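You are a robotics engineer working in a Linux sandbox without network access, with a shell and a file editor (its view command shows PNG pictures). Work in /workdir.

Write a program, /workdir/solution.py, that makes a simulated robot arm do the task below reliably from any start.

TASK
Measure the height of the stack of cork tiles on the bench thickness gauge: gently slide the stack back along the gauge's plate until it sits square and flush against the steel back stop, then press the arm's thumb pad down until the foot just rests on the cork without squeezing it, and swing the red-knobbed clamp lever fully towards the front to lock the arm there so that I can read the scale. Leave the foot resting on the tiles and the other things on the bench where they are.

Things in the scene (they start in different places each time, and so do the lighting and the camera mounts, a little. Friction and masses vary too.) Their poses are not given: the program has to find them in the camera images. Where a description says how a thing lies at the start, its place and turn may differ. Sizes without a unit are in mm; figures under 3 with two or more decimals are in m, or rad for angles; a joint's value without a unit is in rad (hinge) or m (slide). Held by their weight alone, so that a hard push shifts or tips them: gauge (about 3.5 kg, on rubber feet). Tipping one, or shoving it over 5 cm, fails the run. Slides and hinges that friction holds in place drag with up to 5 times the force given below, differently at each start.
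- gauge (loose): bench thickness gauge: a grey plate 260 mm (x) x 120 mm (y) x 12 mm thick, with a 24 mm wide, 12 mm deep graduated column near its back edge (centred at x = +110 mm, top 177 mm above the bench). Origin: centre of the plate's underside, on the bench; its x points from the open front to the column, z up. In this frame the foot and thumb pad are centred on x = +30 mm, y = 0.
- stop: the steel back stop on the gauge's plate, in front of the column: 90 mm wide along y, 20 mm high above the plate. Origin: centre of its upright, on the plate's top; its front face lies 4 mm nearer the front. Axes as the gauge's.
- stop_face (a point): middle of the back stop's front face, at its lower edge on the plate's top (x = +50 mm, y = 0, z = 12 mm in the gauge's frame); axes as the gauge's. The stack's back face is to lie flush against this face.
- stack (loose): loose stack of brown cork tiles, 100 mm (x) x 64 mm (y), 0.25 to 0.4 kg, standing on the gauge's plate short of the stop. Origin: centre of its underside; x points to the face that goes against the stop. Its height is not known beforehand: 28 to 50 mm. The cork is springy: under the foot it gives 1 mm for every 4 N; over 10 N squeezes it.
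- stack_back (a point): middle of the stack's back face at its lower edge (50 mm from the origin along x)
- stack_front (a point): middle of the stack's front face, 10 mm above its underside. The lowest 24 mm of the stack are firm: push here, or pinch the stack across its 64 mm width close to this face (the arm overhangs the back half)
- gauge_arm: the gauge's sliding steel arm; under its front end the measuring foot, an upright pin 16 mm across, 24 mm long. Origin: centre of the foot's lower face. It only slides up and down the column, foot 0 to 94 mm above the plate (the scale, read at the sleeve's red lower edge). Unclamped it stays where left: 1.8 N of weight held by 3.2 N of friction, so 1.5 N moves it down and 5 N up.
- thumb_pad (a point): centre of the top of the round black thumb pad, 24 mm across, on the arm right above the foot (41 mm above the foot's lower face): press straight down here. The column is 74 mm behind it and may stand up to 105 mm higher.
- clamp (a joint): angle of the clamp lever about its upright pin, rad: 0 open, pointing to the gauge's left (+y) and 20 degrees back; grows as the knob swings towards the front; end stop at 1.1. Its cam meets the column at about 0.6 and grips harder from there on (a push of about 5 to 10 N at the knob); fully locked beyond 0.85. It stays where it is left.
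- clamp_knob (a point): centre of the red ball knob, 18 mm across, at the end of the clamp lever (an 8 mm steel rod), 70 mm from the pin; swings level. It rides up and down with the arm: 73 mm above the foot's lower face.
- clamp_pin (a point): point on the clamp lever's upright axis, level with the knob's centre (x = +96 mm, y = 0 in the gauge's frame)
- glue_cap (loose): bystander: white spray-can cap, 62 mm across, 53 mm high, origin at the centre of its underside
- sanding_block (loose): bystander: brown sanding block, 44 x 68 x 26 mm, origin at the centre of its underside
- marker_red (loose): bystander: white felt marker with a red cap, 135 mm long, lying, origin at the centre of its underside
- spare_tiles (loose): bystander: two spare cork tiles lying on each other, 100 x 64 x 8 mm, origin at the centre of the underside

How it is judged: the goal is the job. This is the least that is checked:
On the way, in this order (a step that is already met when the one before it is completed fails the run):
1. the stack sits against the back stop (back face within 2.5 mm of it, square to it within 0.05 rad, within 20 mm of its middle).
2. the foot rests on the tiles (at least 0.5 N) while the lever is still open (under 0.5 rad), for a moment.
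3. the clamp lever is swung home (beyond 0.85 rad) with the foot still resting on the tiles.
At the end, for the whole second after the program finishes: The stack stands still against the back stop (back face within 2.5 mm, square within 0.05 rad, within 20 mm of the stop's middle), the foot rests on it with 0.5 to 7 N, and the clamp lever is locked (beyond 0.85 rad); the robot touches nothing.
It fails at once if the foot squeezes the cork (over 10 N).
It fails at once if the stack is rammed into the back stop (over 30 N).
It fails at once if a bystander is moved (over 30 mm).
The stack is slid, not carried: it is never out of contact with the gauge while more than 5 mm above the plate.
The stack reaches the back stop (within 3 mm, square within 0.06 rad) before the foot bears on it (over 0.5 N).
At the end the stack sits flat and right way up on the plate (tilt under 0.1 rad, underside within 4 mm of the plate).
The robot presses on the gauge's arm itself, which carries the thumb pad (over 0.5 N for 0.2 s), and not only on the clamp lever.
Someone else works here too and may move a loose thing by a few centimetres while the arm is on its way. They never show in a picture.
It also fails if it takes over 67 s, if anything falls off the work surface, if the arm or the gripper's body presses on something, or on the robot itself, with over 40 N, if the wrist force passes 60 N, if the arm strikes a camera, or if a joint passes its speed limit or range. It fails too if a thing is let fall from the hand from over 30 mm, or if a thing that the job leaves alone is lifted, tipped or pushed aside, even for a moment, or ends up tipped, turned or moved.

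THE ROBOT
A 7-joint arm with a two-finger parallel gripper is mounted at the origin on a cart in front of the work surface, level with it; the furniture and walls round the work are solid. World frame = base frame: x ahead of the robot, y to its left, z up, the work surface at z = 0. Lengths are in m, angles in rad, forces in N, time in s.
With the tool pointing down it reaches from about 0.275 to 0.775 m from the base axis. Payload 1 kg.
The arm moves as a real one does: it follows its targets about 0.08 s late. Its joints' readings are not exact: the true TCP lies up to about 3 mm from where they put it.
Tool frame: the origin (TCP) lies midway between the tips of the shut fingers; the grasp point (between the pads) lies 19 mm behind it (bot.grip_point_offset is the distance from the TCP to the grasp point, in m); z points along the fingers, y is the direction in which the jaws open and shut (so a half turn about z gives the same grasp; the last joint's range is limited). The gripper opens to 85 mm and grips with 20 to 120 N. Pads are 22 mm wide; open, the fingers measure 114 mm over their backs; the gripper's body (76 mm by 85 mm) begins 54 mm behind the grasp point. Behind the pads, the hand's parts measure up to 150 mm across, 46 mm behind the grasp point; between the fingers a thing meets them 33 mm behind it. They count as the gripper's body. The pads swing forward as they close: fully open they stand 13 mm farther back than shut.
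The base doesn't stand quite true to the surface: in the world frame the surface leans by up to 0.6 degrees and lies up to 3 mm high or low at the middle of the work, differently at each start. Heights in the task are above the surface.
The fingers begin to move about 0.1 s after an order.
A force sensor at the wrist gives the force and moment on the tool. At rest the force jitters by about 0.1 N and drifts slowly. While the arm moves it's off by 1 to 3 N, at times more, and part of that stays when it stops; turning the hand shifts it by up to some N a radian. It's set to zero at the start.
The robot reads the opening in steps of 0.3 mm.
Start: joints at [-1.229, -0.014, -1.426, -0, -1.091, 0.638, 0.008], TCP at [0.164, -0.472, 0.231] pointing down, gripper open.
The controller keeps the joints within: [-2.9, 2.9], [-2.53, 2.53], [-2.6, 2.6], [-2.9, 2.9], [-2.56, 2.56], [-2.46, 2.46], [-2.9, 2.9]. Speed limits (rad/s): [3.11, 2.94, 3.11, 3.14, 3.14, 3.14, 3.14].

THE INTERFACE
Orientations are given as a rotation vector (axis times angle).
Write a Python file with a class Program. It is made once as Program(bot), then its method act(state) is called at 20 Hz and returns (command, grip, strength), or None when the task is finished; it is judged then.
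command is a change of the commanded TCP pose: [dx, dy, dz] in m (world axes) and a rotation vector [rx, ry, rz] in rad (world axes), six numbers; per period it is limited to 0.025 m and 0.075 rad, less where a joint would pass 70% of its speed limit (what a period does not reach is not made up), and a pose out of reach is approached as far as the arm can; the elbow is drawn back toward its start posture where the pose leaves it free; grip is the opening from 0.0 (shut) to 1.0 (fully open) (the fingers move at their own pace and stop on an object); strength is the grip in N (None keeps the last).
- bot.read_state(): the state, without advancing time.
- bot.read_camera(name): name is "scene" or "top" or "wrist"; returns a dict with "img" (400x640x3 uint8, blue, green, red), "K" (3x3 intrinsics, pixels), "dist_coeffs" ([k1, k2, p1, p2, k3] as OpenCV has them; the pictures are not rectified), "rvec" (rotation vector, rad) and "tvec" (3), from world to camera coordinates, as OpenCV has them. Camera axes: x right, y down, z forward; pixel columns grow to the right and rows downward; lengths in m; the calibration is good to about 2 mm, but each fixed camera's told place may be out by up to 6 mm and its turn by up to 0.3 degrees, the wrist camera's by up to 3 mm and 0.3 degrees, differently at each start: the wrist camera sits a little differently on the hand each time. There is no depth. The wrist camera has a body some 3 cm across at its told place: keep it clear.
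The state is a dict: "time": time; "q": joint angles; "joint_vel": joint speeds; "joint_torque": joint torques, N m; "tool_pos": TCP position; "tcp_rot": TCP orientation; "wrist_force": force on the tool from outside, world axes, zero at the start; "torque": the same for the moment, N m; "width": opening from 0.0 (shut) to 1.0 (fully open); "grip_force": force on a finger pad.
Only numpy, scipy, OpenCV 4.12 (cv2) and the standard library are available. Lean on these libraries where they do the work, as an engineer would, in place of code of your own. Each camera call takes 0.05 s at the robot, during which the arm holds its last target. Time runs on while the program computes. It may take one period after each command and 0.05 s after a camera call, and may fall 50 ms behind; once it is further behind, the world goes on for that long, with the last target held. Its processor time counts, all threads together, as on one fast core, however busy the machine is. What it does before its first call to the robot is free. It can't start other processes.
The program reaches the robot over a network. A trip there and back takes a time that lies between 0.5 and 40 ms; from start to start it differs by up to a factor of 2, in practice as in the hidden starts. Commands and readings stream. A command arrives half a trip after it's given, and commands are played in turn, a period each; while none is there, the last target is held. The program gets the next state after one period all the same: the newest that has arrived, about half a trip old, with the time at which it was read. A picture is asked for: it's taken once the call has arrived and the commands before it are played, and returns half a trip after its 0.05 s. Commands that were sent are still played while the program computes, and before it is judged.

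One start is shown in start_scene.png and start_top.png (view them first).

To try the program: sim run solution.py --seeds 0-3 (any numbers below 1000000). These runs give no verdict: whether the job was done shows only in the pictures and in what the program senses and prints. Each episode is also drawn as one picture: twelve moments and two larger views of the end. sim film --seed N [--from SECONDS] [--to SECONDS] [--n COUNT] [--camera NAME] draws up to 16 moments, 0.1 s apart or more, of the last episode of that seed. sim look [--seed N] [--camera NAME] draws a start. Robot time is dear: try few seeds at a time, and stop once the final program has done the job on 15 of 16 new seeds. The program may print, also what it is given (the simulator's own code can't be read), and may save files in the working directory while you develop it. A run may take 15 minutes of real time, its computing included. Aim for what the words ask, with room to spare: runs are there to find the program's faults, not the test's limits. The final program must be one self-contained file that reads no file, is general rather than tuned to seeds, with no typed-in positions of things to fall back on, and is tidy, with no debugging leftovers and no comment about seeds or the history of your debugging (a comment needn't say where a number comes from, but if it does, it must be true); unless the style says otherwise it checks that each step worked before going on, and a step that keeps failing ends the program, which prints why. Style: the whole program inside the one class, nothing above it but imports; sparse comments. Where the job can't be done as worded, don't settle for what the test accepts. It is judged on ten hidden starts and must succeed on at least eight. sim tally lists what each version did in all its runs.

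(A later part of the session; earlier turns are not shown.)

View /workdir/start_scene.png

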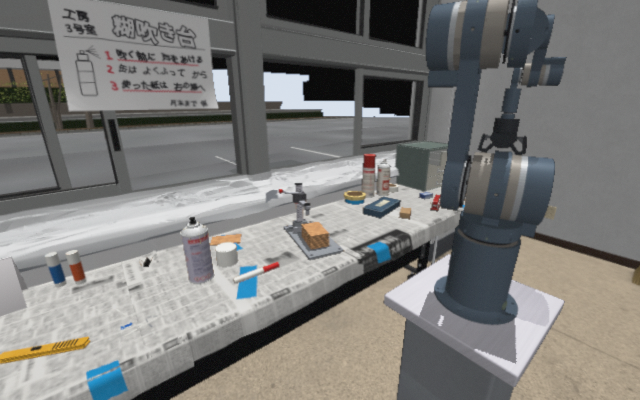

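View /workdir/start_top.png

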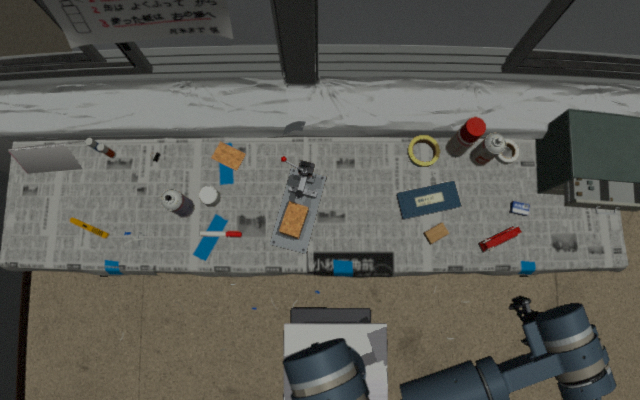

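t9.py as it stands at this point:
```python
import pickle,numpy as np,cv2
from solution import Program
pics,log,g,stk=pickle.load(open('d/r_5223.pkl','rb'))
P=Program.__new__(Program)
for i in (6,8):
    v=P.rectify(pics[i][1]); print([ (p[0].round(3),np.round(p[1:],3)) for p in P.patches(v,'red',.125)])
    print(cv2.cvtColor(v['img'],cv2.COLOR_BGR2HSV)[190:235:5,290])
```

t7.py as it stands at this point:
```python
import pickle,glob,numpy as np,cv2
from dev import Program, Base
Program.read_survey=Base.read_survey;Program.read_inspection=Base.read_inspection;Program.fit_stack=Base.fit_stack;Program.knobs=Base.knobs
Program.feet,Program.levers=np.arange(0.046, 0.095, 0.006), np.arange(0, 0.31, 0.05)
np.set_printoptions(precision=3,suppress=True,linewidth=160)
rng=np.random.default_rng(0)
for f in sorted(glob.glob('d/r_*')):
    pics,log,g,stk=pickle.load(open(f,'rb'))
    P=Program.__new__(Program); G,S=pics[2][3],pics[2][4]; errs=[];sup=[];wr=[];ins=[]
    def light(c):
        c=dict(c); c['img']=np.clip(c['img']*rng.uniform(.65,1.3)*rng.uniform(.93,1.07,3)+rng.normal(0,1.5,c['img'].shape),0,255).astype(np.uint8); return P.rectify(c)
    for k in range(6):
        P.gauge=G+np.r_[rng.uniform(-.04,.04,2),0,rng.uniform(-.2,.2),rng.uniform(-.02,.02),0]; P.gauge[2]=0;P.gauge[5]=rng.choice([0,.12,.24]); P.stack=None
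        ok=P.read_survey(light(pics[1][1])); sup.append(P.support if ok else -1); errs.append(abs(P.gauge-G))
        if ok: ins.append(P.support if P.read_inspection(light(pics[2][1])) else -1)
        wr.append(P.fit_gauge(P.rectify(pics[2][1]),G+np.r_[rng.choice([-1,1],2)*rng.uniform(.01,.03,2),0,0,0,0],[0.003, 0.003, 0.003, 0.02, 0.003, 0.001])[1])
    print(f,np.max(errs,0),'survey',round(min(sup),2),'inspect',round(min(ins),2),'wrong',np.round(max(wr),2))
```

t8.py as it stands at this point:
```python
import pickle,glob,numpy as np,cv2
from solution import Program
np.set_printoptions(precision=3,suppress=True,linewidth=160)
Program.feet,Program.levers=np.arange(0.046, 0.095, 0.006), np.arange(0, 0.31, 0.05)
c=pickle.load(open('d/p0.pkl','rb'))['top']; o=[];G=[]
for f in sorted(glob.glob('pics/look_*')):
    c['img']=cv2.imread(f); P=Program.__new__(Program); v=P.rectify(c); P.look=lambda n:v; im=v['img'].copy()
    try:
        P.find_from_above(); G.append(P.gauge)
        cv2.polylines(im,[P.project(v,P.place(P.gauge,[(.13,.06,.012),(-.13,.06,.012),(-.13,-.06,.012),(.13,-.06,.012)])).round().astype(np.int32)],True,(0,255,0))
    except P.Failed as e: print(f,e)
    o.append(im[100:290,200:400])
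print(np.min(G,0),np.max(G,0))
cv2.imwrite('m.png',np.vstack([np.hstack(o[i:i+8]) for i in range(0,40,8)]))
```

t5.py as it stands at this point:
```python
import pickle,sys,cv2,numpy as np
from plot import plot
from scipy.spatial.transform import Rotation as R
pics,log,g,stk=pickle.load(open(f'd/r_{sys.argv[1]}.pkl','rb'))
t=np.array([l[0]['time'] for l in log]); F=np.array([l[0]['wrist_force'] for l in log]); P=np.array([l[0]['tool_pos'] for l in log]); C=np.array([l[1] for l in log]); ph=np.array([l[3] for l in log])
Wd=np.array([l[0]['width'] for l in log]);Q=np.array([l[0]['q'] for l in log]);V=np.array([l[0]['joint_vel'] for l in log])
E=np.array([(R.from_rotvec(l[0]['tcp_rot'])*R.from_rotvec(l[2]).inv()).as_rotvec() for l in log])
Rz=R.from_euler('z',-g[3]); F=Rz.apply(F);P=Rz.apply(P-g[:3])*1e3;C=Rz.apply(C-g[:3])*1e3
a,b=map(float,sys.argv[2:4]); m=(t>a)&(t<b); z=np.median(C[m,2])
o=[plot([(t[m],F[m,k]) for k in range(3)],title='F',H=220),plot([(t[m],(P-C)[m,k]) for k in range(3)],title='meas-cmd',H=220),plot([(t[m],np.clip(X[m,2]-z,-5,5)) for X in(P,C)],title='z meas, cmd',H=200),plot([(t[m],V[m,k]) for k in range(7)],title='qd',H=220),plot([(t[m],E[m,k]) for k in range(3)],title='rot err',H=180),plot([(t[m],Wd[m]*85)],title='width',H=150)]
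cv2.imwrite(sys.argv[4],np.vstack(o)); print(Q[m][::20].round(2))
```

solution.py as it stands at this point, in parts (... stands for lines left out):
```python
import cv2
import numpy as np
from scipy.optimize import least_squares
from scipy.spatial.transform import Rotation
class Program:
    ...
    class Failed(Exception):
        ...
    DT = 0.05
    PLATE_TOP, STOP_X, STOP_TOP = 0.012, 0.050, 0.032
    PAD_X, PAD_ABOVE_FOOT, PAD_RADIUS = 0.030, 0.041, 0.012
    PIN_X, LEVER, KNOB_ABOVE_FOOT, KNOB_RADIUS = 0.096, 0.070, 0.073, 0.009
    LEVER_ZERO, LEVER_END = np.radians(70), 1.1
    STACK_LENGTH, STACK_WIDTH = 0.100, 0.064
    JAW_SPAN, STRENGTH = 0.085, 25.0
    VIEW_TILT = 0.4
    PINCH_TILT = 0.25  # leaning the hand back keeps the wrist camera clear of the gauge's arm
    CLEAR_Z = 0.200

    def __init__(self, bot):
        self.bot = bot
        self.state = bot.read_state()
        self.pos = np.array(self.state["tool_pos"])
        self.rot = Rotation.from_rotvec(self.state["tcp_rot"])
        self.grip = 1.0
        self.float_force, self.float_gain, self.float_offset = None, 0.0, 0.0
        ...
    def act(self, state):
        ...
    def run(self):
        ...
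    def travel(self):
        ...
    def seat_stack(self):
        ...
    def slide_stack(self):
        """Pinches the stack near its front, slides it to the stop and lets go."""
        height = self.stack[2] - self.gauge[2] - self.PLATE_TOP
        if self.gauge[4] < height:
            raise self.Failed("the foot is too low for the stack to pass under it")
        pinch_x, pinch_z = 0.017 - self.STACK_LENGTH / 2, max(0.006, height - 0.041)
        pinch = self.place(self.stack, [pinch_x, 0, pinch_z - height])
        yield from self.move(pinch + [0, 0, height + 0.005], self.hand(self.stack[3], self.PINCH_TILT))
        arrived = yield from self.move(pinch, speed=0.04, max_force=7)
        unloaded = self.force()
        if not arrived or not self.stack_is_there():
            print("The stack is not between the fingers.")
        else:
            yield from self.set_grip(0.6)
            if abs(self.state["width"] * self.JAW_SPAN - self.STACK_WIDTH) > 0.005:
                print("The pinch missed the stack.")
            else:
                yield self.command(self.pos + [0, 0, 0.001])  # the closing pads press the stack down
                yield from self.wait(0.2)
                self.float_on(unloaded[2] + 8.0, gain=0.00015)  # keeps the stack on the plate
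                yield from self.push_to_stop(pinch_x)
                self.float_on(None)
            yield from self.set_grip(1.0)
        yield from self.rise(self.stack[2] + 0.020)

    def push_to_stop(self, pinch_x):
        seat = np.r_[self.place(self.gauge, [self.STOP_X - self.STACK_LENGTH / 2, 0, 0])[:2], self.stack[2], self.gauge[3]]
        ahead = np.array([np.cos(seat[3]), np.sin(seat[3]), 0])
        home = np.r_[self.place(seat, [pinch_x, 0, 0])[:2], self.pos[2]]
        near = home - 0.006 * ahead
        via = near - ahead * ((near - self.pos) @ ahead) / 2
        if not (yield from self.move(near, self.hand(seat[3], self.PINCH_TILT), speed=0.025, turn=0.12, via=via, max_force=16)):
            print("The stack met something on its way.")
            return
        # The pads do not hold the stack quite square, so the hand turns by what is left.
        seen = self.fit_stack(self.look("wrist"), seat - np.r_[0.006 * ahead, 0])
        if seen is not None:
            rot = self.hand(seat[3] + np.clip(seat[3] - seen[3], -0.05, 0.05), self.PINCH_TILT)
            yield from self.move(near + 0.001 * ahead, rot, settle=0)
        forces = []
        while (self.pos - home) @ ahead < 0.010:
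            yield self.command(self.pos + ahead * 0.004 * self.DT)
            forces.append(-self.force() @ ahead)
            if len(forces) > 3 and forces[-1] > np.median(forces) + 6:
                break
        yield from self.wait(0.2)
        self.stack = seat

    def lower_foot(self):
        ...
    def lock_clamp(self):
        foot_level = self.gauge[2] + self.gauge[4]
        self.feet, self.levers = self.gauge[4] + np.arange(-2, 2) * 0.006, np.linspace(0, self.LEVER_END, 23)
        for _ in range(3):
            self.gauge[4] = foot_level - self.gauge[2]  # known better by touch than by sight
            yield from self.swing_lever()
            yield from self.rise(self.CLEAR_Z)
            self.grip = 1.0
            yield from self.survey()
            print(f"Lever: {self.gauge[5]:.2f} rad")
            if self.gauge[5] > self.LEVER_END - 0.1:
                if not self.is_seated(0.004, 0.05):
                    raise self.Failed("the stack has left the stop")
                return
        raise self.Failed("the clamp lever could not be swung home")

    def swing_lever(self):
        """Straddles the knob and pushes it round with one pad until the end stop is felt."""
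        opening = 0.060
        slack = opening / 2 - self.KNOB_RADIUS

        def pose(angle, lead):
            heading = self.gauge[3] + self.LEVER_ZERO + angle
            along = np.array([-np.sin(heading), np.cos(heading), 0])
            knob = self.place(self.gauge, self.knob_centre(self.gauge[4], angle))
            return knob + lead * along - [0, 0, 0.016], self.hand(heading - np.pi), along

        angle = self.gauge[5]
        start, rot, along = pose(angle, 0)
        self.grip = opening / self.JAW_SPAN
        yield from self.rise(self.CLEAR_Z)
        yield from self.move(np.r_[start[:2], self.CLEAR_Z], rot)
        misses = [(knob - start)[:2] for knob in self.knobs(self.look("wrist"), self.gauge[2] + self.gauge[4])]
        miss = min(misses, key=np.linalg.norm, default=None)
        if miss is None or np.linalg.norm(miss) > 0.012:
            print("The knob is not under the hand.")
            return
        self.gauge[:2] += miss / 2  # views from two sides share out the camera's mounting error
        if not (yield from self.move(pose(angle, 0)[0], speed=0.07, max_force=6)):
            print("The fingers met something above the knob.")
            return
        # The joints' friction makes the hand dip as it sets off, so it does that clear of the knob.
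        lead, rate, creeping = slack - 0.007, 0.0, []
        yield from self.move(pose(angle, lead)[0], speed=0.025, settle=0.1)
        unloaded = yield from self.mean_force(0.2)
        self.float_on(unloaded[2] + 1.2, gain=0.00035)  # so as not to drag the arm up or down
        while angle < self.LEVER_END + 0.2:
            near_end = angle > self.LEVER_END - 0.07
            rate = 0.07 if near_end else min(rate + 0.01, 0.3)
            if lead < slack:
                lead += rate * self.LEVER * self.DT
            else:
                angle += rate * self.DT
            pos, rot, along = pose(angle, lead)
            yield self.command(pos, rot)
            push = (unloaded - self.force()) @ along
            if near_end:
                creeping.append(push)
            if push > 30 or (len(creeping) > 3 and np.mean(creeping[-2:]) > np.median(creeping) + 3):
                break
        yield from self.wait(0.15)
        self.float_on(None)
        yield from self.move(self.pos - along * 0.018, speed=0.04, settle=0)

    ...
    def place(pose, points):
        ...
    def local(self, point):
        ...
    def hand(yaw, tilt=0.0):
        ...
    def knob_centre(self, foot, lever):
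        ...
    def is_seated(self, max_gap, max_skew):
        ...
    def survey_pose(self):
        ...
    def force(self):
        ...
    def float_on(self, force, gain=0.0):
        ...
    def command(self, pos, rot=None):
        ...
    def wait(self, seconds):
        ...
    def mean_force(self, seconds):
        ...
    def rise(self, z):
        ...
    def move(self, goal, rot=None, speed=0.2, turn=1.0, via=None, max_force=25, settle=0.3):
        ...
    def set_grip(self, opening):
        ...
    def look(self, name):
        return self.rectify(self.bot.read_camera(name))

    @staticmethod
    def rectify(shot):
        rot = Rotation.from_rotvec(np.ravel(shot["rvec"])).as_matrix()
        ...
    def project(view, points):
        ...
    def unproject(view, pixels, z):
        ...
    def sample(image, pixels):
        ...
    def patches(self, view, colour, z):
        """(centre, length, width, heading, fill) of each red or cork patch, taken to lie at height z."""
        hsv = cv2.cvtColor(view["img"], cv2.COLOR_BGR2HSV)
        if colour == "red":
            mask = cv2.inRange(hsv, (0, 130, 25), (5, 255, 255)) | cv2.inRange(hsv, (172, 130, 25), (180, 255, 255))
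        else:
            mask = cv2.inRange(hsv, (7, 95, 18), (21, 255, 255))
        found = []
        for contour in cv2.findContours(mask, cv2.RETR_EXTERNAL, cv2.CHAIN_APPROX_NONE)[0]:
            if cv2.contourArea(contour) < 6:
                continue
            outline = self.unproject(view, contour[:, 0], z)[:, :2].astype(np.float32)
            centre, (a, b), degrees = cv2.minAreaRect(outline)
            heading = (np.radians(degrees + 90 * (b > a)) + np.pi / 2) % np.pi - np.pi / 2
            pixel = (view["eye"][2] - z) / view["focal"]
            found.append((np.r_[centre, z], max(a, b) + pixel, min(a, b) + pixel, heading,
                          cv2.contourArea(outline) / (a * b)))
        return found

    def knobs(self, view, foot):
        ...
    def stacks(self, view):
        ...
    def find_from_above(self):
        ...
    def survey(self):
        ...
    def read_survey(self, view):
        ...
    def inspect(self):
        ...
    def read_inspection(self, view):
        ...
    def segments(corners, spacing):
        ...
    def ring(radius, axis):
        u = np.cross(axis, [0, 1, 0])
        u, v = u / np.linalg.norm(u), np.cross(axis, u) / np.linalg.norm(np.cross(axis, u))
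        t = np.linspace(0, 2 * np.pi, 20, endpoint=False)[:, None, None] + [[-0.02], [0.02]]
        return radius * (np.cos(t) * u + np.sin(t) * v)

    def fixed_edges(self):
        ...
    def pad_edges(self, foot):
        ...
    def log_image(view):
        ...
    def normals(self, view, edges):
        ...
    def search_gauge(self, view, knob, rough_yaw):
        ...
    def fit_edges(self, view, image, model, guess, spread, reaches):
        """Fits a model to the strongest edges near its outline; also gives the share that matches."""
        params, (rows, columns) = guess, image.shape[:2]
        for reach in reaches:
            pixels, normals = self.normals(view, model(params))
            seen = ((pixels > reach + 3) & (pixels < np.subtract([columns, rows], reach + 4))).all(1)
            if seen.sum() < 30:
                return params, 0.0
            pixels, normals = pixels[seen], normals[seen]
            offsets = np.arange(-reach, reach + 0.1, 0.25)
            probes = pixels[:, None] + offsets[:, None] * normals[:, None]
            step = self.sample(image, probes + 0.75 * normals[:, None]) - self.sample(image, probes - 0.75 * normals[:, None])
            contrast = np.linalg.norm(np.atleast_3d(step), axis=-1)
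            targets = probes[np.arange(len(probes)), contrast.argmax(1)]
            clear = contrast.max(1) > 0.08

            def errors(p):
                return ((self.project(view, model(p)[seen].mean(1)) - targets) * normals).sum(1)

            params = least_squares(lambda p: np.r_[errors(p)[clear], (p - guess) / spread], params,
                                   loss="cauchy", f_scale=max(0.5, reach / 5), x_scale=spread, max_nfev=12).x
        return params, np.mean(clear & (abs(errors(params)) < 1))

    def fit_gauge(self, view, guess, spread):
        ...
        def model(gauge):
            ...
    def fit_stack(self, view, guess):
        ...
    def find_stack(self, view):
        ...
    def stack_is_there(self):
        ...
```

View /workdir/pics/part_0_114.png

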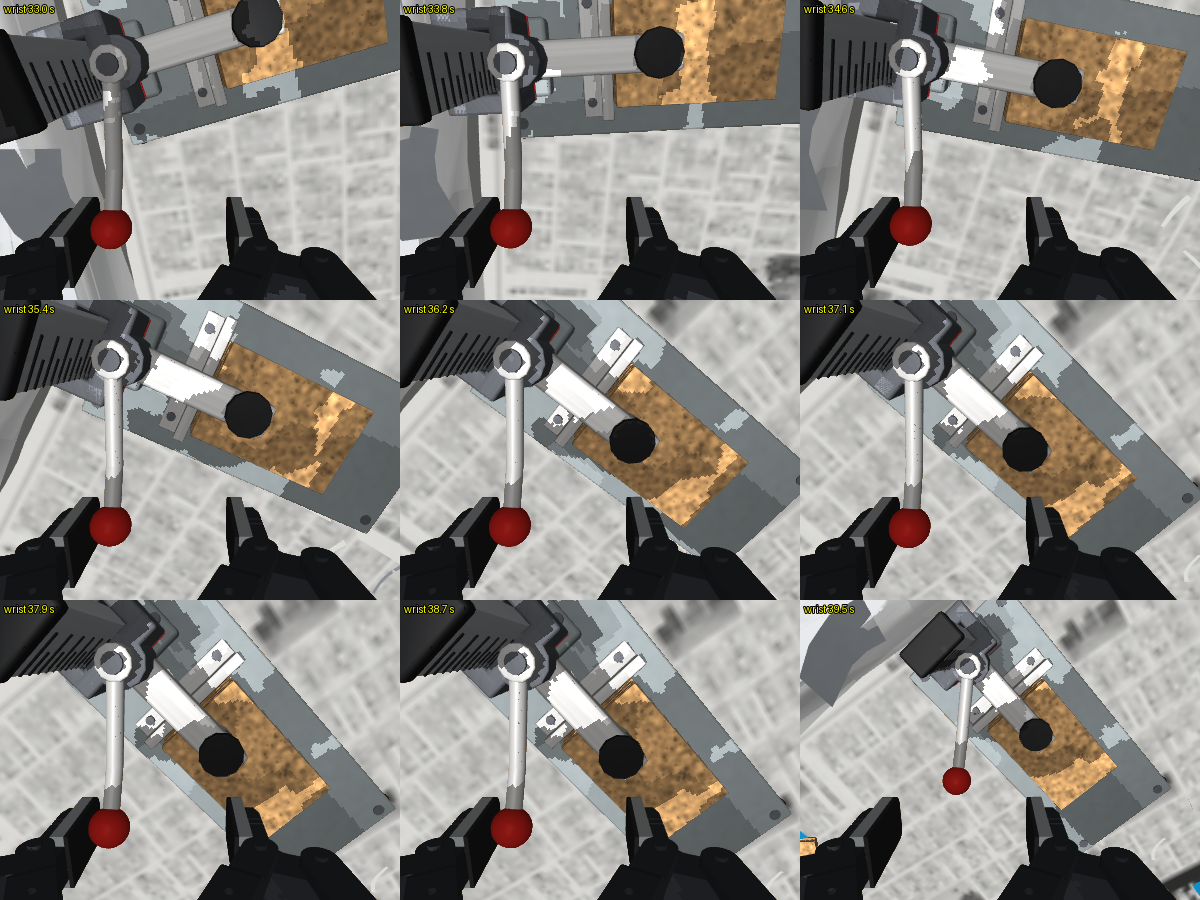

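```bash
cd /workdir; cat > ed.py <<'E'
s=open('solution.py').read()
def rep(a,b,n=1):
    global s
    assert s.count(a)==n,a
    s=s.replace(a,b)
rep('(0, 130, 25)','(0, 80, 25)'); rep('(172, 130, 25)','(172, 80, 25)'); rep('(7, 95, 18)','(7, 85, 18)')
rep('''(len(creeping) > 3 and np.mean(creeping[-2:]) > np.median(creeping) + 3):''','''(len(creeping) > 4 and min(creeping[-4:]) > max(np.median(creeping) + 2.5, least_push)):''')
rep('''        while angle < self.LEVER_END + 0.2:
''','''        least_push = 12.0 if angle > 0.8 else -np.inf  # a lever already on its cam is hard to start
        while angle < self.LEVER_END + 0.2:
''')
rep('self.gauge[5] > self.LEVER_END - 0.1:','self.gauge[5] > self.LEVER_END - 0.05:')
rep('''                return
        raise self.Failed("the clamp''','''                return
            if self.state["time"] > self.LAST_RETRY:
                break
        raise self.Failed("the clamp''')
rep('''    CLEAR_Z = 0.200
''','''    CLEAR_Z = 0.200
    LAST_RETRY = 52.0
''')
rep('''        u, v = u / np.linalg.norm(u), np.cross(axis, u) / np.linalg.norm(np.cross(axis, u))
''','''        v = np.cross(axis, u)
''')
rep('(np.cos(t) * u + np.sin(t) * v)','(np.cos(t) * u / np.linalg.norm(u) + np.sin(t) * v / np.linalg.norm(v))')
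open('solution.py','w').write(s)
E
python3 ed.py; python3 t9.py | grep array; python3 t7.py; python3 t8.py; cat solution.py hook.py > dev.py
cp dev.py fault.py; cat >> fault.py <<'E'
    n1=n2=0
    def slide_stack(s):
        if s.n1==0: s.stack[1]+=.022
        s.n1+=1
        yield from super().slide_stack()
    def swing_lever(s):
        if s.n2==0: s.LEVER_END=.85
        s.n2+=1
        yield from super().swing_lever()
        s.LEVER_END=1.1
E
sim run fault.py --seeds 114 | tee out.txt; python3 t5.py 79015 30 66 m1.png > /dev/null
```

View /workdir/m1.png

```text
[(array([0.614, 0.004, 0.125]), array([0.018, 0.017, 1.543, 0.811])), (array([ 0.604, -0.054,  0.125]), array([ 7.000e-03,  1.000e-03, -1.361e+00,  3.450e-01])), (array([ 0.61 , -0.082,  0.125]), array([ 7.000e-03,  1.000e-03, -1.361e+00,  3.970e-01]))]
[(array([0.614, 0.004, 0.125]), array([0.018, 0.018, 1.543, 0.808])), (array([ 0.61 , -0.082,  0.125]), array([ 7.00e-03,  1.00e-03, -1.34e+00,  3.45e-01]))]
d/r_37996.pkl [0.    0.    0.    0.001 0.    0.004] survey 0.84 inspect 0.75 wrong 0.17
d/r_40661.pkl [0.    0.    0.    0.    0.    0.004] survey 0.8 inspect 0.83 wrong 0.18
d/r_45012.pkl [0.    0.    0.    0.    0.002 0.006] survey 0.83 inspect 0.68 wrong 0.62
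d/r_45041.pkl [0.    0.    0.    0.001 0.001 0.003] survey 0.68 inspect 0.6 wrong 0.37
d/r_5223.pkl [0.    0.    0.    0.    0.    0.003] survey 0.85 inspect 0.84 wrong 0.57
d/r_56676.pkl [0.    0.    0.    0.    0.    0.002] survey 0.89 inspect 0.84 wrong 0.2
d/r_58243.pkl [0.    0.    0.001 0.001 0.001 0.002] survey 0.67 inspect 0.82 wrong 0.26
d/r_61706.pkl [0.    0.    0.    0.001 0.001 0.002] survey 0.85 inspect 0.85 wrong 0.32
d/r_62462.pkl [0.    0.    0.    0.    0.    0.001] survey 0.84 inspect 0.85 wrong 0.19
d/r_6820.pkl [0.    0.    0.    0.    0.    0.002] survey 0.84 inspect 0.84 wrong 0.2
d/r_68648.pkl [0.    0.    0.    0.    0.    0.001] survey 0.93 inspect 0.79 wrong 0.27
d/r_79015.pkl [0.    0.    0.001 0.001 0.001 0.005] survey 0.66 inspect 0.72 wrong 0.21
[ 0.478 -0.072  0.    -0.343  0.075  0.   ] [0.626 0.202 0.    0.482 0.075 0.   ]
seed 114: ran (60.49 s, 1.07 s of it while the program computed)
  peaks (forces smoothed over 0.04 s; joint_speed as a share of its limit): {'wrist_N': 33.94, 'joint_speed': 0.64}
  printed:
    top [0.6041 0.0377 0.     0.2162 0.075  0.    ] [array([0.555, 0.031, 0.05 , 0.333])]
    survey 3.9 True [ 0.6004  0.0503 -0.0042  0.1385  0.0935  0.0284] [0.5651 0.0358 0.0508 0.3393] 0.68 1.0
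    inspect 5.5 True [ 0.6009  0.0512 -0.0038  0.1401  0.0894  0.0284] [0.5651 0.0369 0.0525 0.3406] 0.73 1.0
    Stack: gap 38.4 mm, off centre 0.8 mm, skew 0.201 rad
    The stack is not between the fingers.
    inspect 8.6 False [ 0.6009  0.0512 -0.0038  0.1401  0.0894  0.0284] [0.5651 0.0589 0.0525 0.3406] 0.73 1.0
    survey 10.1 True [ 0.6009  0.0504 -0.0028  0.138   0.0918  0.0306] [0.5651 0.0355 0.0512 0.3365] 0.65 1.0
    inspect 12.0 True [ 0.6009  0.0512 -0.0038  0.1401  0.0905  0.0306] [0.5651 0.0368 0.0525 0.3381] 0.71 1.0
    Stack: gap 38.5 mm, off centre 0.6 mm, skew 0.198 rad
    there [0.5646 0.0371 0.0533 0.3375]
    there [0.5929 0.052  0.0538 0.1366]
    inspect 22.4 True [ 0.601   0.051  -0.0035  0.1401  0.0881  0.0306] [0.6006 0.0522 0.0526 0.1386] 0.67 0.91
    Stack: gap 0.2 mm, off centre 1.1 mm, skew -0.002 rad
    Foot: 2.7 N on the cork, +2.3 mm from where it was expected
    knob [array([ 0.0023,  0.0009, -0.0721])]
    survey 48.2 True [ 0.6007  0.0504 -0.0034  0.1404  0.0433  0.9937] [0.6005 0.051  0.0505 0.1383] 0.69 0.94
    Lever: 0.99 rad
    knob [array([-0.0016,  0.0015, -0.0721])]
    survey 58.8 True [ 0.6011  0.0504 -0.0033  0.1399  0.0372  1.0701] [0.6004 0.0511 0.0501 0.1373] 0.7 0.94
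    Lever: 1.07 rad
    Stack: gap 0.6 mm, off centre 0.7 mm, skew -0.003 rad
    Done: the stack is seated, the foot rests on it and the clamp is locked.
    tag 79015
seed 114 drawn, picture: /workdir/pics/film_17_114.png
1 run
```

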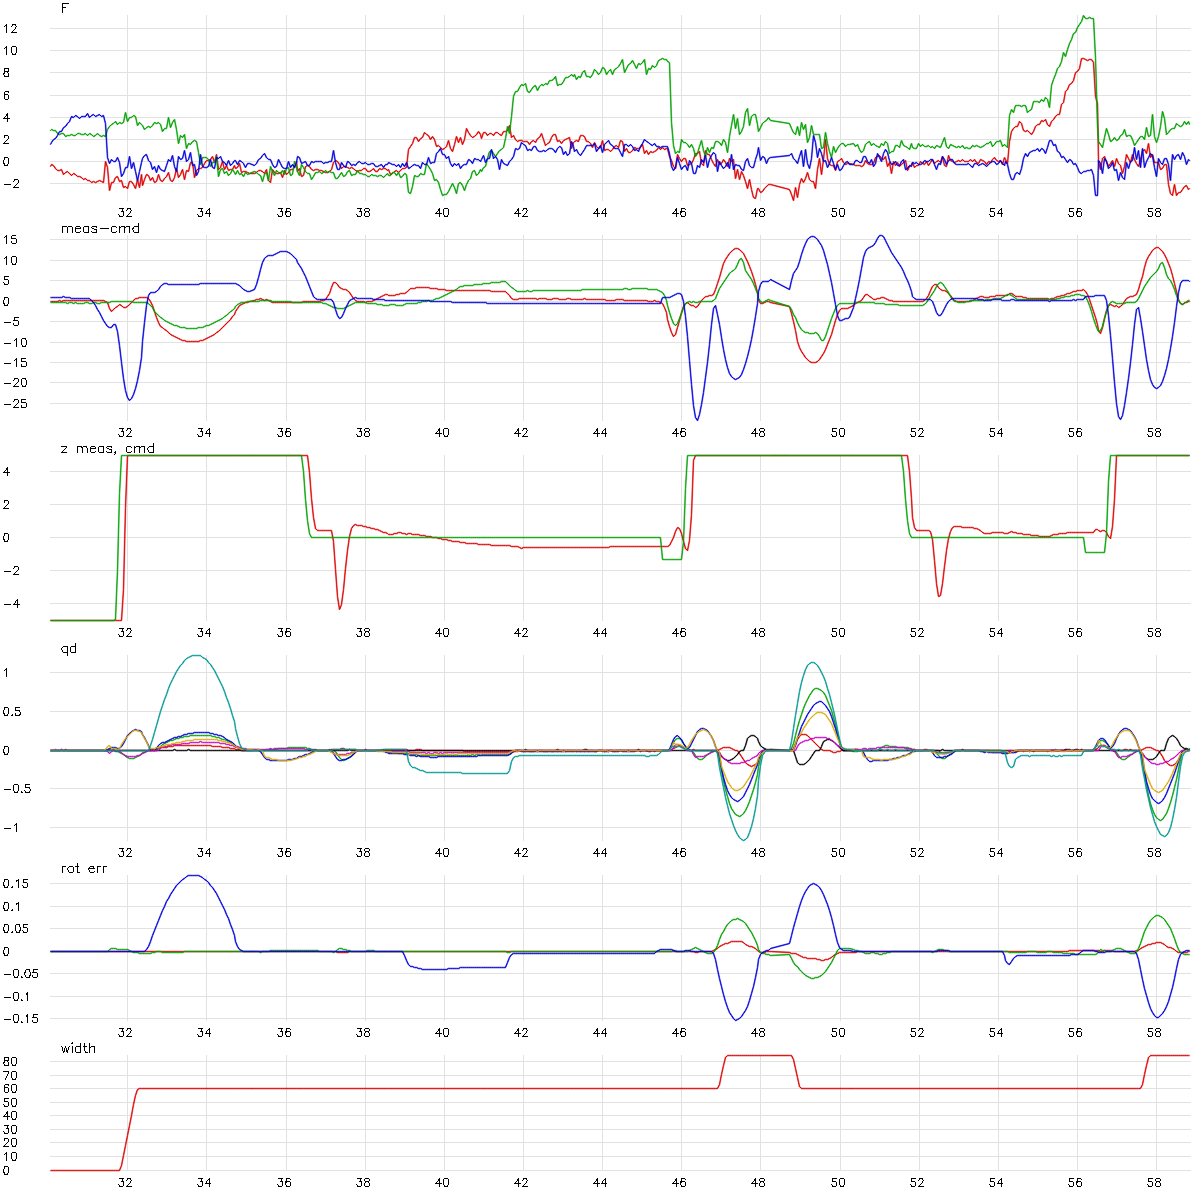

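```bash
cd /workdir; cat > ed.py <<'E'
s=open('solution.py').read()
def rep(a,b,n=1):
    global s
    assert s.count(a)==n,a
    s=s.replace(a,b)
rep('arrived = yield from self.move(pinch, speed=0.04, max_force=7)','arrived = self.stack_is_there() and (yield from self.move(pinch, speed=0.03, max_force=7))')
rep('self.LEVER_END - 0.05:','self.LEVER_END - 0.07:')
rep('''        seat = np.r_[self.place(self.gauge, [self.STOP_X - self.STACK_LENGTH / 2, 0, 0])[:2], self.stack[2], self.gauge[3]]
''','''        centre = self.place(self.gauge, [self.STOP_X - self.STACK_LENGTH / 2, 0, 0])
        seat = np.r_[centre[:2], self.stack[2], self.gauge[3]]
''')
rep('''        if not (yield from self.move(near, self.hand(seat[3], self.PINCH_TILT), speed=0.025, turn=0.12, via=via, max_force=16)):
''','''        rot = self.hand(seat[3], self.PINCH_TILT)
        if not (yield from self.move(near, rot, speed=0.025, turn=0.12, via=via, max_force=16)):
''')
rep('''            step = self.sample(image, probes + 0.75 * normals[:, None]) - self.sample(image, probes - 0.75 * normals[:, None])
''','''            across = 0.75 * normals[:, None]
            step = self.sample(image, probes + across) - self.sample(image, probes - across)
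''')
rep('''        return self.rectify(self.bot.read_camera(name))

    @staticmethod
    def rectify(shot):
''','''        return self.rectify(self.bot.read_camera(name))

    @staticmethod
    def rectify(shot):
''')
open('solution.py','w').write(s)
E
python3 ed.py; cat solution.py; awk 'length>120' solution.py
```

```text
import cv2
import numpy as np
from scipy.optimize import least_squares
from scipy.spatial.transform import Rotation


class Program:
    """Seats the cork stack on the gauge, lowers the foot onto it and locks the clamp.

    self.gauge is [x, y, z, yaw, foot height, lever angle], origin under the plate's centre.
    self.stack is [x, y, z, yaw], origin at the centre of its top face.
    """

    class Failed(Exception):
        pass

    DT = 0.05
    PLATE_TOP, STOP_X, STOP_TOP = 0.012, 0.050, 0.032
    PAD_X, PAD_ABOVE_FOOT, PAD_RADIUS = 0.030, 0.041, 0.012
    PIN_X, LEVER, KNOB_ABOVE_FOOT, KNOB_RADIUS = 0.096, 0.070, 0.073, 0.009
    LEVER_ZERO, LEVER_END = np.radians(70), 1.1
    STACK_LENGTH, STACK_WIDTH = 0.100, 0.064
    JAW_SPAN, STRENGTH = 0.085, 25.0
    VIEW_TILT = 0.4
    PINCH_TILT = 0.25  # leaning the hand back keeps the wrist camera clear of the gauge's arm
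    CLEAR_Z = 0.200
    LAST_RETRY = 52.0

    def __init__(self, bot):
        self.bot = bot
        self.state = bot.read_state()
        self.pos = np.array(self.state["tool_pos"])
        self.rot = Rotation.from_rotvec(self.state["tcp_rot"])
        self.grip = 1.0
        self.float_force, self.float_gain, self.float_offset = None, 0.0, 0.0
        self.gauge = self.stack = None
        self.feet, self.levers = np.arange(0.046, 0.095, 0.006), np.arange(0, 0.31, 0.05)  # where to search
        self.steps = self.run()

    def act(self, state):
        self.state = state
        command = next(self.steps, None)
        return None if command is None else (command, self.grip, self.STRENGTH)

    # ---- the job

    def run(self):
        try:
            self.find_from_above()
            yield from self.travel()
            yield from self.seat_stack()
            yield from self.lower_foot()
            yield from self.lock_clamp()
            print("Done: the stack is seated, the foot rests on it and the clamp is locked.")
        except self.Failed as error:
            print("Stopped:", error)
            yield from self.rise(self.CLEAR_Z)

    def travel(self):
        goal, rot = self.survey_pose()
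        bearing = (np.arctan2(goal[1], goal[0]) + np.arctan2(self.pos[1], self.pos[0])) / 2
        radius = (np.hypot(*goal[:2]) + np.hypot(*self.pos[:2])) / 2
        via = np.array([radius * np.cos(bearing), radius * np.sin(bearing), goal[2]])
        yield from self.move(goal, rot, speed=0.3, via=via, settle=0)

    def seat_stack(self):
        yield from self.survey()
        for tries_left in (3, 2, 1, 0):
            if not (yield from self.inspect()):
                yield from self.survey()
                if not (yield from self.inspect()):
                    continue
            if self.is_seated(0.002, 0.025):
                return
            if tries_left:
                yield from self.slide_stack()
        raise self.Failed("the stack could not be seated against the stop")

    def slide_stack(self):
        """Pinches the stack near its front, slides it to the stop and lets go."""
        height = self.stack[2] - self.gauge[2] - self.PLATE_TOP
        if self.gauge[4] < height:
            raise self.Failed("the foot is too low for the stack to pass under it")
        pinch_x, pinch_z = 0.017 - self.STACK_LENGTH / 2, max(0.006, height - 0.041)
        pinch = self.place(self.stack, [pinch_x, 0, pinch_z - height])
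        yield from self.move(pinch + [0, 0, height + 0.005], self.hand(self.stack[3], self.PINCH_TILT))
        arrived = self.stack_is_there() and (yield from self.move(pinch, speed=0.03, max_force=7))
        unloaded = self.force()
        if not arrived or not self.stack_is_there():
            print("The stack is not between the fingers.")
        else:
            yield from self.set_grip(0.6)
            if abs(self.state["width"] * self.JAW_SPAN - self.STACK_WIDTH) > 0.005:
                print("The pinch missed the stack.")
            else:
                yield self.command(self.pos + [0, 0, 0.001])  # the closing pads press the stack down
                yield from self.wait(0.2)
                self.float_on(unloaded[2] + 8.0, gain=0.00015)  # keeps the stack on the plate
                yield from self.push_to_stop(pinch_x)
                self.float_on(None)
            yield from self.set_grip(1.0)
        yield from self.rise(self.stack[2] + 0.020)

    def push_to_stop(self, pinch_x):
        centre = self.place(self.gauge, [self.STOP_X - self.STACK_LENGTH / 2, 0, 0])
        seat = np.r_[centre[:2], self.stack[2], self.gauge[3]]
        ahead = np.array([np.cos(seat[3]), np.sin(seat[3]), 0])
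        home = np.r_[self.place(seat, [pinch_x, 0, 0])[:2], self.pos[2]]
        near = home - 0.006 * ahead
        via = near - ahead * ((near - self.pos) @ ahead) / 2
        rot = self.hand(seat[3], self.PINCH_TILT)
        if not (yield from self.move(near, rot, speed=0.025, turn=0.12, via=via, max_force=16)):
            print("The stack met something on its way.")
            return
        # The pads do not hold the stack quite square, so the hand turns by what is left.
        seen = self.fit_stack(self.look("wrist"), seat - np.r_[0.006 * ahead, 0])
        if seen is not None:
            rot = self.hand(seat[3] + np.clip(seat[3] - seen[3], -0.05, 0.05), self.PINCH_TILT)
            yield from self.move(near + 0.001 * ahead, rot, settle=0)
        forces = []
        while (self.pos - home) @ ahead < 0.010:
            yield self.command(self.pos + ahead * 0.004 * self.DT)
            forces.append(-self.force() @ ahead)
            if len(forces) > 3 and forces[-1] > np.median(forces) + 6:
                break
        yield from self.wait(0.2)
        self.stack = seat

    def lower_foot(self):
        """The force on the pad is steady while the arm slides; any rise is what the cork takes."""
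        self.grip = 0.0
        touch = self.PAD_ABOVE_FOOT + 0.003  # the shut fingers meet the pad a little early
        pad = self.place(self.gauge, [self.PAD_X, 0, self.PLATE_TOP + self.gauge[4] + touch])
        rest_z = self.stack[2] + touch
        yield from self.rise(pad[2] + 0.025)
        yield from self.move(pad + [0, 0, 0.012], self.hand(self.gauge[3]), via=pad + [0, 0, 0.035], settle=0.5)
        unloaded, sliding, load = self.force()[2], [], 0.0
        while load < 2.0:
            above = self.state["tool_pos"][2] - rest_z
            if above < -0.010:
                raise self.Failed("the foot did not meet the cork")
            if self.force()[2] > unloaded + 25:
                raise self.Failed("the gauge's arm does not slide down")
            speed = np.clip(2.0 * (above - 0.006), 0.0018, 0.015)
            yield self.command(self.pos - [0, 0, speed * self.DT])
            if above < min(0.010, pad[2] - rest_z - 0.005):
                sliding = sliding[-40:] + [self.force()[2]]
            if len(sliding) > 5 and np.mean(sliding[-2:]) > np.median(sliding) + 1.7:
                yield from self.wait(0.3)
                load = (yield from self.mean_force(0.3))[2] - np.median(sliding)
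        print(f"Foot: {load:.1f} N on the cork, {above * 1e3:+.1f} mm from where it was expected")
        if load > 7:
            raise self.Failed("the foot presses too hard on the cork")
        self.gauge[4] = rest_z + above - touch - self.gauge[2] - self.PLATE_TOP
        yield from self.move(self.pos + [0, 0, 0.008], speed=0.015, settle=0)

    def lock_clamp(self):
        foot_level = self.gauge[2] + self.gauge[4]
        self.feet, self.levers = self.gauge[4] + np.arange(-2, 2) * 0.006, np.linspace(0, self.LEVER_END, 23)
        for _ in range(3):
            self.gauge[4] = foot_level - self.gauge[2]  # known better by touch than by sight
            yield from self.swing_lever()
            yield from self.rise(self.CLEAR_Z)
            self.grip = 1.0
            yield from self.survey()
            print(f"Lever: {self.gauge[5]:.2f} rad")
            if self.gauge[5] > self.LEVER_END - 0.07:
                if not self.is_seated(0.004, 0.05):
                    raise self.Failed("the stack has left the stop")
                return
            if self.state["time"] > self.LAST_RETRY:
                break
        raise self.Failed("the clamp lever could not be swung home")

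    def swing_lever(self):
        """Straddles the knob and pushes it round with one pad until the end stop is felt."""
        opening = 0.060
        slack = opening / 2 - self.KNOB_RADIUS

        def pose(angle, lead):
            heading = self.gauge[3] + self.LEVER_ZERO + angle
            along = np.array([-np.sin(heading), np.cos(heading), 0])
            knob = self.place(self.gauge, self.knob_centre(self.gauge[4], angle))
            return knob + lead * along - [0, 0, 0.016], self.hand(heading - np.pi), along

        angle = self.gauge[5]
        start, rot, along = pose(angle, 0)
        self.grip = opening / self.JAW_SPAN
        yield from self.rise(self.CLEAR_Z)
        yield from self.move(np.r_[start[:2], self.CLEAR_Z], rot)
        misses = [(knob - start)[:2] for knob in self.knobs(self.look("wrist"), self.gauge[2] + self.gauge[4])]
        miss = min(misses, key=np.linalg.norm, default=None)
        if miss is None or np.linalg.norm(miss) > 0.012:
            print("The knob is not under the hand.")
            return
        self.gauge[:2] += miss / 2  # views from two sides share out the camera's mounting error
        if not (yield from self.move(pose(angle, 0)[0], speed=0.07, max_force=6)):
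            print("The fingers met something above the knob.")
            return
        # The joints' friction makes the hand dip as it sets off, so it does that clear of the knob.
        lead, rate, creeping = slack - 0.007, 0.0, []
        yield from self.move(pose(angle, lead)[0], speed=0.025, settle=0.1)
        unloaded = yield from self.mean_force(0.2)
        self.float_on(unloaded[2] + 1.2, gain=0.00035)  # so as not to drag the arm up or down
        least_push = 12.0 if angle > 0.8 else -np.inf  # a lever already on its cam is hard to start
        while angle < self.LEVER_END + 0.2:
            near_end = angle > self.LEVER_END - 0.07
            rate = 0.07 if near_end else min(rate + 0.01, 0.3)
            if lead < slack:
                lead += rate * self.LEVER * self.DT
            else:
                angle += rate * self.DT
            pos, rot, along = pose(angle, lead)
            yield self.command(pos, rot)
            push = (unloaded - self.force()) @ along
            if near_end:
                creeping.append(push)
            if push > 30 or (len(creeping) > 4 and min(creeping[-4:]) > max(np.median(creeping) + 2.5, least_push)):
                break
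        yield from self.wait(0.15)
        self.float_on(None)
        yield from self.move(self.pos - along * 0.018, speed=0.04, settle=0)

    # ---- geometry

    @staticmethod
    def place(pose, points):
        c, s = np.cos(pose[3]), np.sin(pose[3])
        return np.asarray(points) @ np.array([[c, s, 0], [-s, c, 0], [0, 0, 1]]) + pose[:3]

    def local(self, point):
        return Rotation.from_euler("z", -self.gauge[3]).apply(point - self.gauge[:3])

    @staticmethod
    def hand(yaw, tilt=0.0):
        return Rotation.from_euler("xyz", [np.pi, -tilt, yaw])

    def knob_centre(self, foot, lever):
        heading = self.LEVER_ZERO + lever
        return np.array([self.PIN_X + self.LEVER * np.cos(heading), self.LEVER * np.sin(heading),
                         self.PLATE_TOP + foot + self.KNOB_ABOVE_FOOT])

    def is_seated(self, max_gap, max_skew):
        back = self.local(self.place(self.stack, [self.STACK_LENGTH / 2, 0, 0]))
        gap, skew = self.STOP_X - back[0], self.stack[3] - self.gauge[3]
        print(f"Stack: gap {gap * 1e3:.1f} mm, off centre {back[1] * 1e3:.1f} mm, skew {skew:.3f} rad")
        return gap < max_gap and abs(back[1]) < 0.010 and abs(skew) < max_skew

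    def survey_pose(self):
        return self.place(self.gauge, [-0.020, 0.010, 0.320]), self.hand(self.gauge[3], self.VIEW_TILT)

    # ---- motion

    def force(self):
        return np.asarray(self.state["wrist_force"])

    def float_on(self, force, gain=0.0):
        """Lets the hand's height give way so as to hold this vertical force; None ends that."""
        self.pos = self.pos + [0, 0, self.float_offset]
        self.float_force, self.float_gain, self.float_offset = force, gain, 0.0

    def command(self, pos, rot=None):
        rot = self.rot if rot is None else rot
        step = np.r_[pos - self.pos, (rot * self.rot.inv()).as_rotvec()]
        self.pos, self.rot = np.array(pos), rot
        if self.float_force is not None:
            give = np.clip(self.float_gain * (self.force()[2] - self.float_force), -0.001, 0.001) * self.DT
            step[2] += give
            self.float_offset += give
        return step

    def wait(self, seconds):
        for _ in range(round(seconds / self.DT)):
            yield self.command(self.pos)

    def mean_force(self, seconds):
        forces = []
        for command in self.wait(seconds):
            yield command
            forces.append(self.force())
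        return np.mean(forces, axis=0)

    def rise(self, z):
        if z > self.pos[2] + 0.001:
            yield from self.move(np.r_[self.pos[:2], z], speed=0.15, max_force=np.inf, settle=0)

    def move(self, goal, rot=None, speed=0.2, turn=1.0, via=None, max_force=25, settle=0.3):
        """Eases to a pose, bending towards via. Returns False if a force stopped it."""
        start, start_rot, bias = self.pos, self.rot, self.force()
        via = (start + goal) / 2 if via is None else via
        spin = np.zeros(3) if rot is None else (rot * start_rot.inv()).as_rotvec()
        length = np.linalg.norm(via - start) + np.linalg.norm(goal - via)
        count = int(max(length / speed, np.linalg.norm(spin) / turn, 0.4) * 1.2 / self.DT) + 1
        for t in np.linspace(0, 1, count + 1)[1:]:
            s = t * t * (3 - 2 * t)
            pos = (1 - s) ** 2 * start + 2 * s * (1 - s) * via + s * s * goal
            yield self.command(pos, Rotation.from_rotvec(s * spin) * start_rot)
            if np.linalg.norm(self.force() - bias) > max_force:
                yield self.command(self.state["tool_pos"] - np.array([0, 0, self.float_offset]))
                return False
        yield from self.wait(settle)
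        return True

    def set_grip(self, opening):
        self.grip = opening
        yield from self.wait(0.3)
        for _ in range(10):
            before = self.state["width"]
            yield from self.wait(0.15)
            if abs(self.state["width"] - before) < 0.005:
                break

    # ---- vision

    def look(self, name):
        return self.rectify(self.bot.read_camera(name))

    @staticmethod
    def rectify(shot):
        rot = Rotation.from_rotvec(np.ravel(shot["rvec"])).as_matrix()
        img = cv2.undistort(shot["img"], shot["K"], np.asarray(shot["dist_coeffs"]))
        return {"img": img, "KR": shot["K"] @ rot, "eye": -rot.T @ np.ravel(shot["tvec"]), "focal": shot["K"][0, 0]}

    @staticmethod
    def project(view, points):
        p = (points - view["eye"]) @ view["KR"].T
        return p[..., :2] / p[..., 2:]

    @staticmethod
    def unproject(view, pixels, z):
        pixels = np.asarray(pixels, float)
        rays = np.concatenate([pixels, np.ones_like(pixels[..., :1])], -1) @ np.linalg.inv(view["KR"]).T
        return view["eye"] + rays * (z - view["eye"][2]) / rays[..., 2:]

    @staticmethod
    def sample(image, pixels):
        return cv2.remap(image, pixels.astype(np.float32), None, cv2.INTER_LINEAR, borderMode=cv2.BORDER_REPLICATE)

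    def patches(self, view, colour, z):
        """(centre, length, width, heading, fill) of each red or cork patch, taken to lie at height z."""
        hsv = cv2.cvtColor(view["img"], cv2.COLOR_BGR2HSV)
        if colour == "red":
            mask = cv2.inRange(hsv, (0, 80, 25), (5, 255, 255)) | cv2.inRange(hsv, (172, 80, 25), (180, 255, 255))
        else:
            mask = cv2.inRange(hsv, (7, 85, 18), (21, 255, 255))
        found = []
        for contour in cv2.findContours(mask, cv2.RETR_EXTERNAL, cv2.CHAIN_APPROX_NONE)[0]:
            if cv2.contourArea(contour) < 6:
                continue
            outline = self.unproject(view, contour[:, 0], z)[:, :2].astype(np.float32)
            centre, (a, b), degrees = cv2.minAreaRect(outline)
            heading = (np.radians(degrees + 90 * (b > a)) + np.pi / 2) % np.pi - np.pi / 2
            pixel = (view["eye"][2] - z) / view["focal"]
            found.append((np.r_[centre, z], max(a, b) + pixel, min(a, b) + pixel, heading,
                          cv2.contourArea(outline) / (a * b)))
        return found

    def knobs(self, view, foot):
        z = self.knob_centre(foot, 0)[2]
        return [centre for centre, length, width, _, fill in self.patches(view, "red", z)
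                if 0.010 < width and length < 0.028 and fill > 0.5]

    def stacks(self, view):
        return [np.r_[centre, heading] for centre, length, width, heading, fill in self.patches(view, "cork", 0.050)
                if 0.080 < length < 0.130 and 0.050 < width < 0.090 and fill > 0.65]

    def find_from_above(self):
        """The stack is the cork patch that has the knob beyond it and to its left."""
        view = self.look("top")
        foot = 0.075
        knob_at = self.knob_centre(foot, 0)
        expected = knob_at[:2] + [0.060, 0]
        pairs = []
        for stack in self.stacks(view):
            for knob in self.knobs(view, foot):
                offset = (knob - stack[:3])[:2]
                yaw = np.arctan2(offset[1], offset[0]) - np.arctan2(expected[1], expected[0])
                misfit = abs(np.linalg.norm(offset) - np.linalg.norm(expected)) + 0.1 * abs(yaw - stack[3])
                if misfit < 0.09 and abs(yaw) < 0.9:
                    gauge = np.r_[knob - self.place([0, 0, 0, yaw], knob_at), yaw, foot, 0]
                    pairs.append((self.search_gauge(view, knob, yaw)[1], gauge))
        if not pairs:
            raise self.Failed("the top camera does not show the gauge with the stack on it")
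        self.gauge = max(pairs, key=lambda pair: pair[0])[1]

    def survey(self):
        """Finds the gauge and the stack afresh in one wrist picture."""
        for extra_height in (0, 0.08):
            goal, rot = self.survey_pose()
            yield from self.move(goal + [0, 0, extra_height], rot)
            if self.read_survey(self.look("wrist")):
                return
        raise self.Failed("the wrist camera does not show the gauge with the stack on it")

    def read_survey(self, view):
        found = [self.search_gauge(view, knob, self.gauge[3]) for knob in self.knobs(view, self.gauge[4])]
        if not found:
            return False
        gauge = max(found, key=lambda pair: pair[1])[0]
        gauge, support = self.fit_gauge(view, gauge, [0.02, 0.02, 0.003, 0.1, 0.02, 0.2])
        if support < 0.4:
            return False
        self.gauge = gauge
        stack = self.find_stack(view)
        if stack is not None:
            self.stack = stack
        return stack is not None

    def inspect(self):
        """Measures both from close up. Returns False if they are not where they were thought to be."""
        spot = self.place(self.stack, [-0.012, 0, 0])
        spot = self.place(self.gauge, [min(self.local(spot)[0], -0.035), self.local(spot)[1], 0.125])
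        yield from self.move(spot, self.hand(self.stack[3], self.VIEW_TILT))
        return self.read_inspection(self.look("wrist"))

    def read_inspection(self, view):
        stack = self.find_stack(view)
        if stack is None or np.linalg.norm(stack[:2] - self.stack[:2]) > 0.008:
            return False
        gauge, support = self.fit_gauge(view, self.gauge, [0.003, 0.003, 0.003, 0.02, 0.003, 0.001])
        if support < 0.35:
            return False
        self.stack, self.gauge = stack, gauge
        return True

    @staticmethod
    def segments(corners, spacing):
        """Short pieces along a polyline, as an array of point pairs."""
        pieces = []
        for a, b in zip(corners[:-1], corners[1:]):
            count = max(2, int(np.linalg.norm(np.subtract(b, a)) / spacing))
            t = (np.arange(count)[:, None] + [0.4, 0.6]) / count
            pieces.append(a + t[..., None] * np.subtract(b, a))
        return np.concatenate(pieces)

    @staticmethod
    def ring(radius, axis):
        u = np.cross(axis, [0, 1, 0])
        v = np.cross(axis, u)
        t = np.linspace(0, 2 * np.pi, 20, endpoint=False)[:, None, None] + [[-0.02], [0.02]]
        return radius * (np.cos(t) * u / np.linalg.norm(u) + np.sin(t) * v / np.linalg.norm(v))

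    def fixed_edges(self):
        """The plate's and the stop's upper edges, less the parts that the arm hides."""
        plate = [(0.13, 0.03), (0.13, 0.06), (-0.13, 0.06), (-0.13, -0.06), (0.13, -0.06), (0.13, -0.03)]
        stop = [(self.STOP_X, 0.018), (self.STOP_X, 0.045), (self.STOP_X + 0.008, 0.045), (self.STOP_X + 0.008, 0.018)]
        edges = [self.segments([(x, y, self.PLATE_TOP) for x, y in plate], 0.006)]
        edges += [self.segments([(x, side * y, self.STOP_TOP) for x, y in stop], 0.003) for side in (1, -1)]
        return np.concatenate(edges)

    def pad_edges(self, foot):
        return self.ring(self.PAD_RADIUS, [0, 0, 1]) + [self.PAD_X, 0, self.PLATE_TOP + foot + self.PAD_ABOVE_FOOT]

    @staticmethod
    def log_image(view):
        return np.log(cv2.GaussianBlur(view["img"].astype(np.float32), (0, 0), 0.6) + 25)

    def normals(self, view, edges):
        ends = self.project(view, edges)
        along = ends[..., 1, :] - ends[..., 0, :]
        return ends.mean(-2), along[..., ::-1] * [1, -1] / np.linalg.norm(along, axis=-1, keepdims=True)

    def search_gauge(self, view, knob, rough_yaw):
        """Turns the gauge's outline about the knob until it lies on the picture's edges."""
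        image, fixed = self.log_image(view), self.fixed_edges()[::2]
        slope_x, slope_y = (cv2.Sobel(image, -1, *d, scale=1 / 8) for d in ((1, 0), (0, 1)))
        pixel = self.project(view, knob)
        poses, edges = [], []
        for foot in self.feet:
            outline = np.concatenate([fixed, self.pad_edges(foot)])
            seen = self.unproject(view, pixel, self.knob_centre(foot, 0)[2])
            for yaw in rough_yaw + np.arange(-0.3, 0.3, 0.015):
                for lever in self.levers:
                    pose = np.r_[seen - self.place([0, 0, 0, yaw], self.knob_centre(foot, lever)), yaw, foot, lever]
                    poses.append(pose)
                    edges.append(self.place(pose, outline))
        pixels, normals = self.normals(view, np.array(edges))
        slope = self.sample(slope_x, pixels) * normals[..., :1] + self.sample(slope_y, pixels) * normals[..., 1:]
        scores = np.minimum(np.linalg.norm(slope, axis=-1), 0.12).mean(1)
        return poses[scores.argmax()], scores.max()

    def fit_edges(self, view, image, model, guess, spread, reaches):
        """Fits a model to the strongest edges near its outline; also gives the share that matches."""
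        params, (rows, columns) = guess, image.shape[:2]
        for reach in reaches:
            pixels, normals = self.normals(view, model(params))
            seen = ((pixels > reach + 3) & (pixels < np.subtract([columns, rows], reach + 4))).all(1)
            if seen.sum() < 30:
                return params, 0.0
            pixels, normals = pixels[seen], normals[seen]
            offsets = np.arange(-reach, reach + 0.1, 0.25)
            probes = pixels[:, None] + offsets[:, None] * normals[:, None]
            across = 0.75 * normals[:, None]
            step = self.sample(image, probes + across) - self.sample(image, probes - across)
            contrast = np.linalg.norm(np.atleast_3d(step), axis=-1)
            targets = probes[np.arange(len(probes)), contrast.argmax(1)]
            clear = contrast.max(1) > 0.08

            def errors(p):
                return ((self.project(view, model(p)[seen].mean(1)) - targets) * normals).sum(1)

            params = least_squares(lambda p: np.r_[errors(p)[clear], (p - guess) / spread], params,
                                   loss="cauchy", f_scale=max(0.5, reach / 5), x_scale=spread, max_nfev=12).x
        return params, np.mean(clear & (abs(errors(params)) < 1))

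    def fit_gauge(self, view, guess, spread):
        fixed = self.fixed_edges()
        ball = self.ring(self.KNOB_RADIUS, view["eye"] - self.place(guess, self.knob_centre(*guess[4:])))

        def model(gauge):
            body = self.place(gauge, np.concatenate([fixed, self.pad_edges(gauge[4])]))
            return np.concatenate([body, ball + self.place(gauge, self.knob_centre(*gauge[4:]))])

        return self.fit_edges(view, self.log_image(view), model, guess, np.array(spread), (7, 4, 2.5))

    def fit_stack(self, view, guess):
        corners = np.array([(1, 1, 0), (-1, 1, 0), (-1, -1, 0), (1, -1, 0), (1, 1, 0)])
        inset = 0.0005  # the top tile's outline shows a little inside the nominal size
        outline = self.segments(corners * [self.STACK_LENGTH / 2 - inset, self.STACK_WIDTH / 2 - inset, 0], 0.003)
        blue, _, red = cv2.split(self.log_image(view))
        stack, support = self.fit_edges(view, red - blue, lambda s: self.place(s, outline), guess,
                                        np.array([0.02, 0.02, 0.02, 0.2]), (12, 6, 2.5))
        return stack if support > 0.5 else None

    def find_stack(self, view):
        for guess in self.stacks(view):
            if (abs(self.local(guess[:3])[:2]) < [0.13, 0.06]).all():
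                return self.fit_stack(view, guess)
        return None

    def stack_is_there(self):
        stack = self.fit_stack(self.look("wrist"), self.stack)
        return stack is not None and np.linalg.norm(stack[:2] - self.stack[:2]) < 0.005
```

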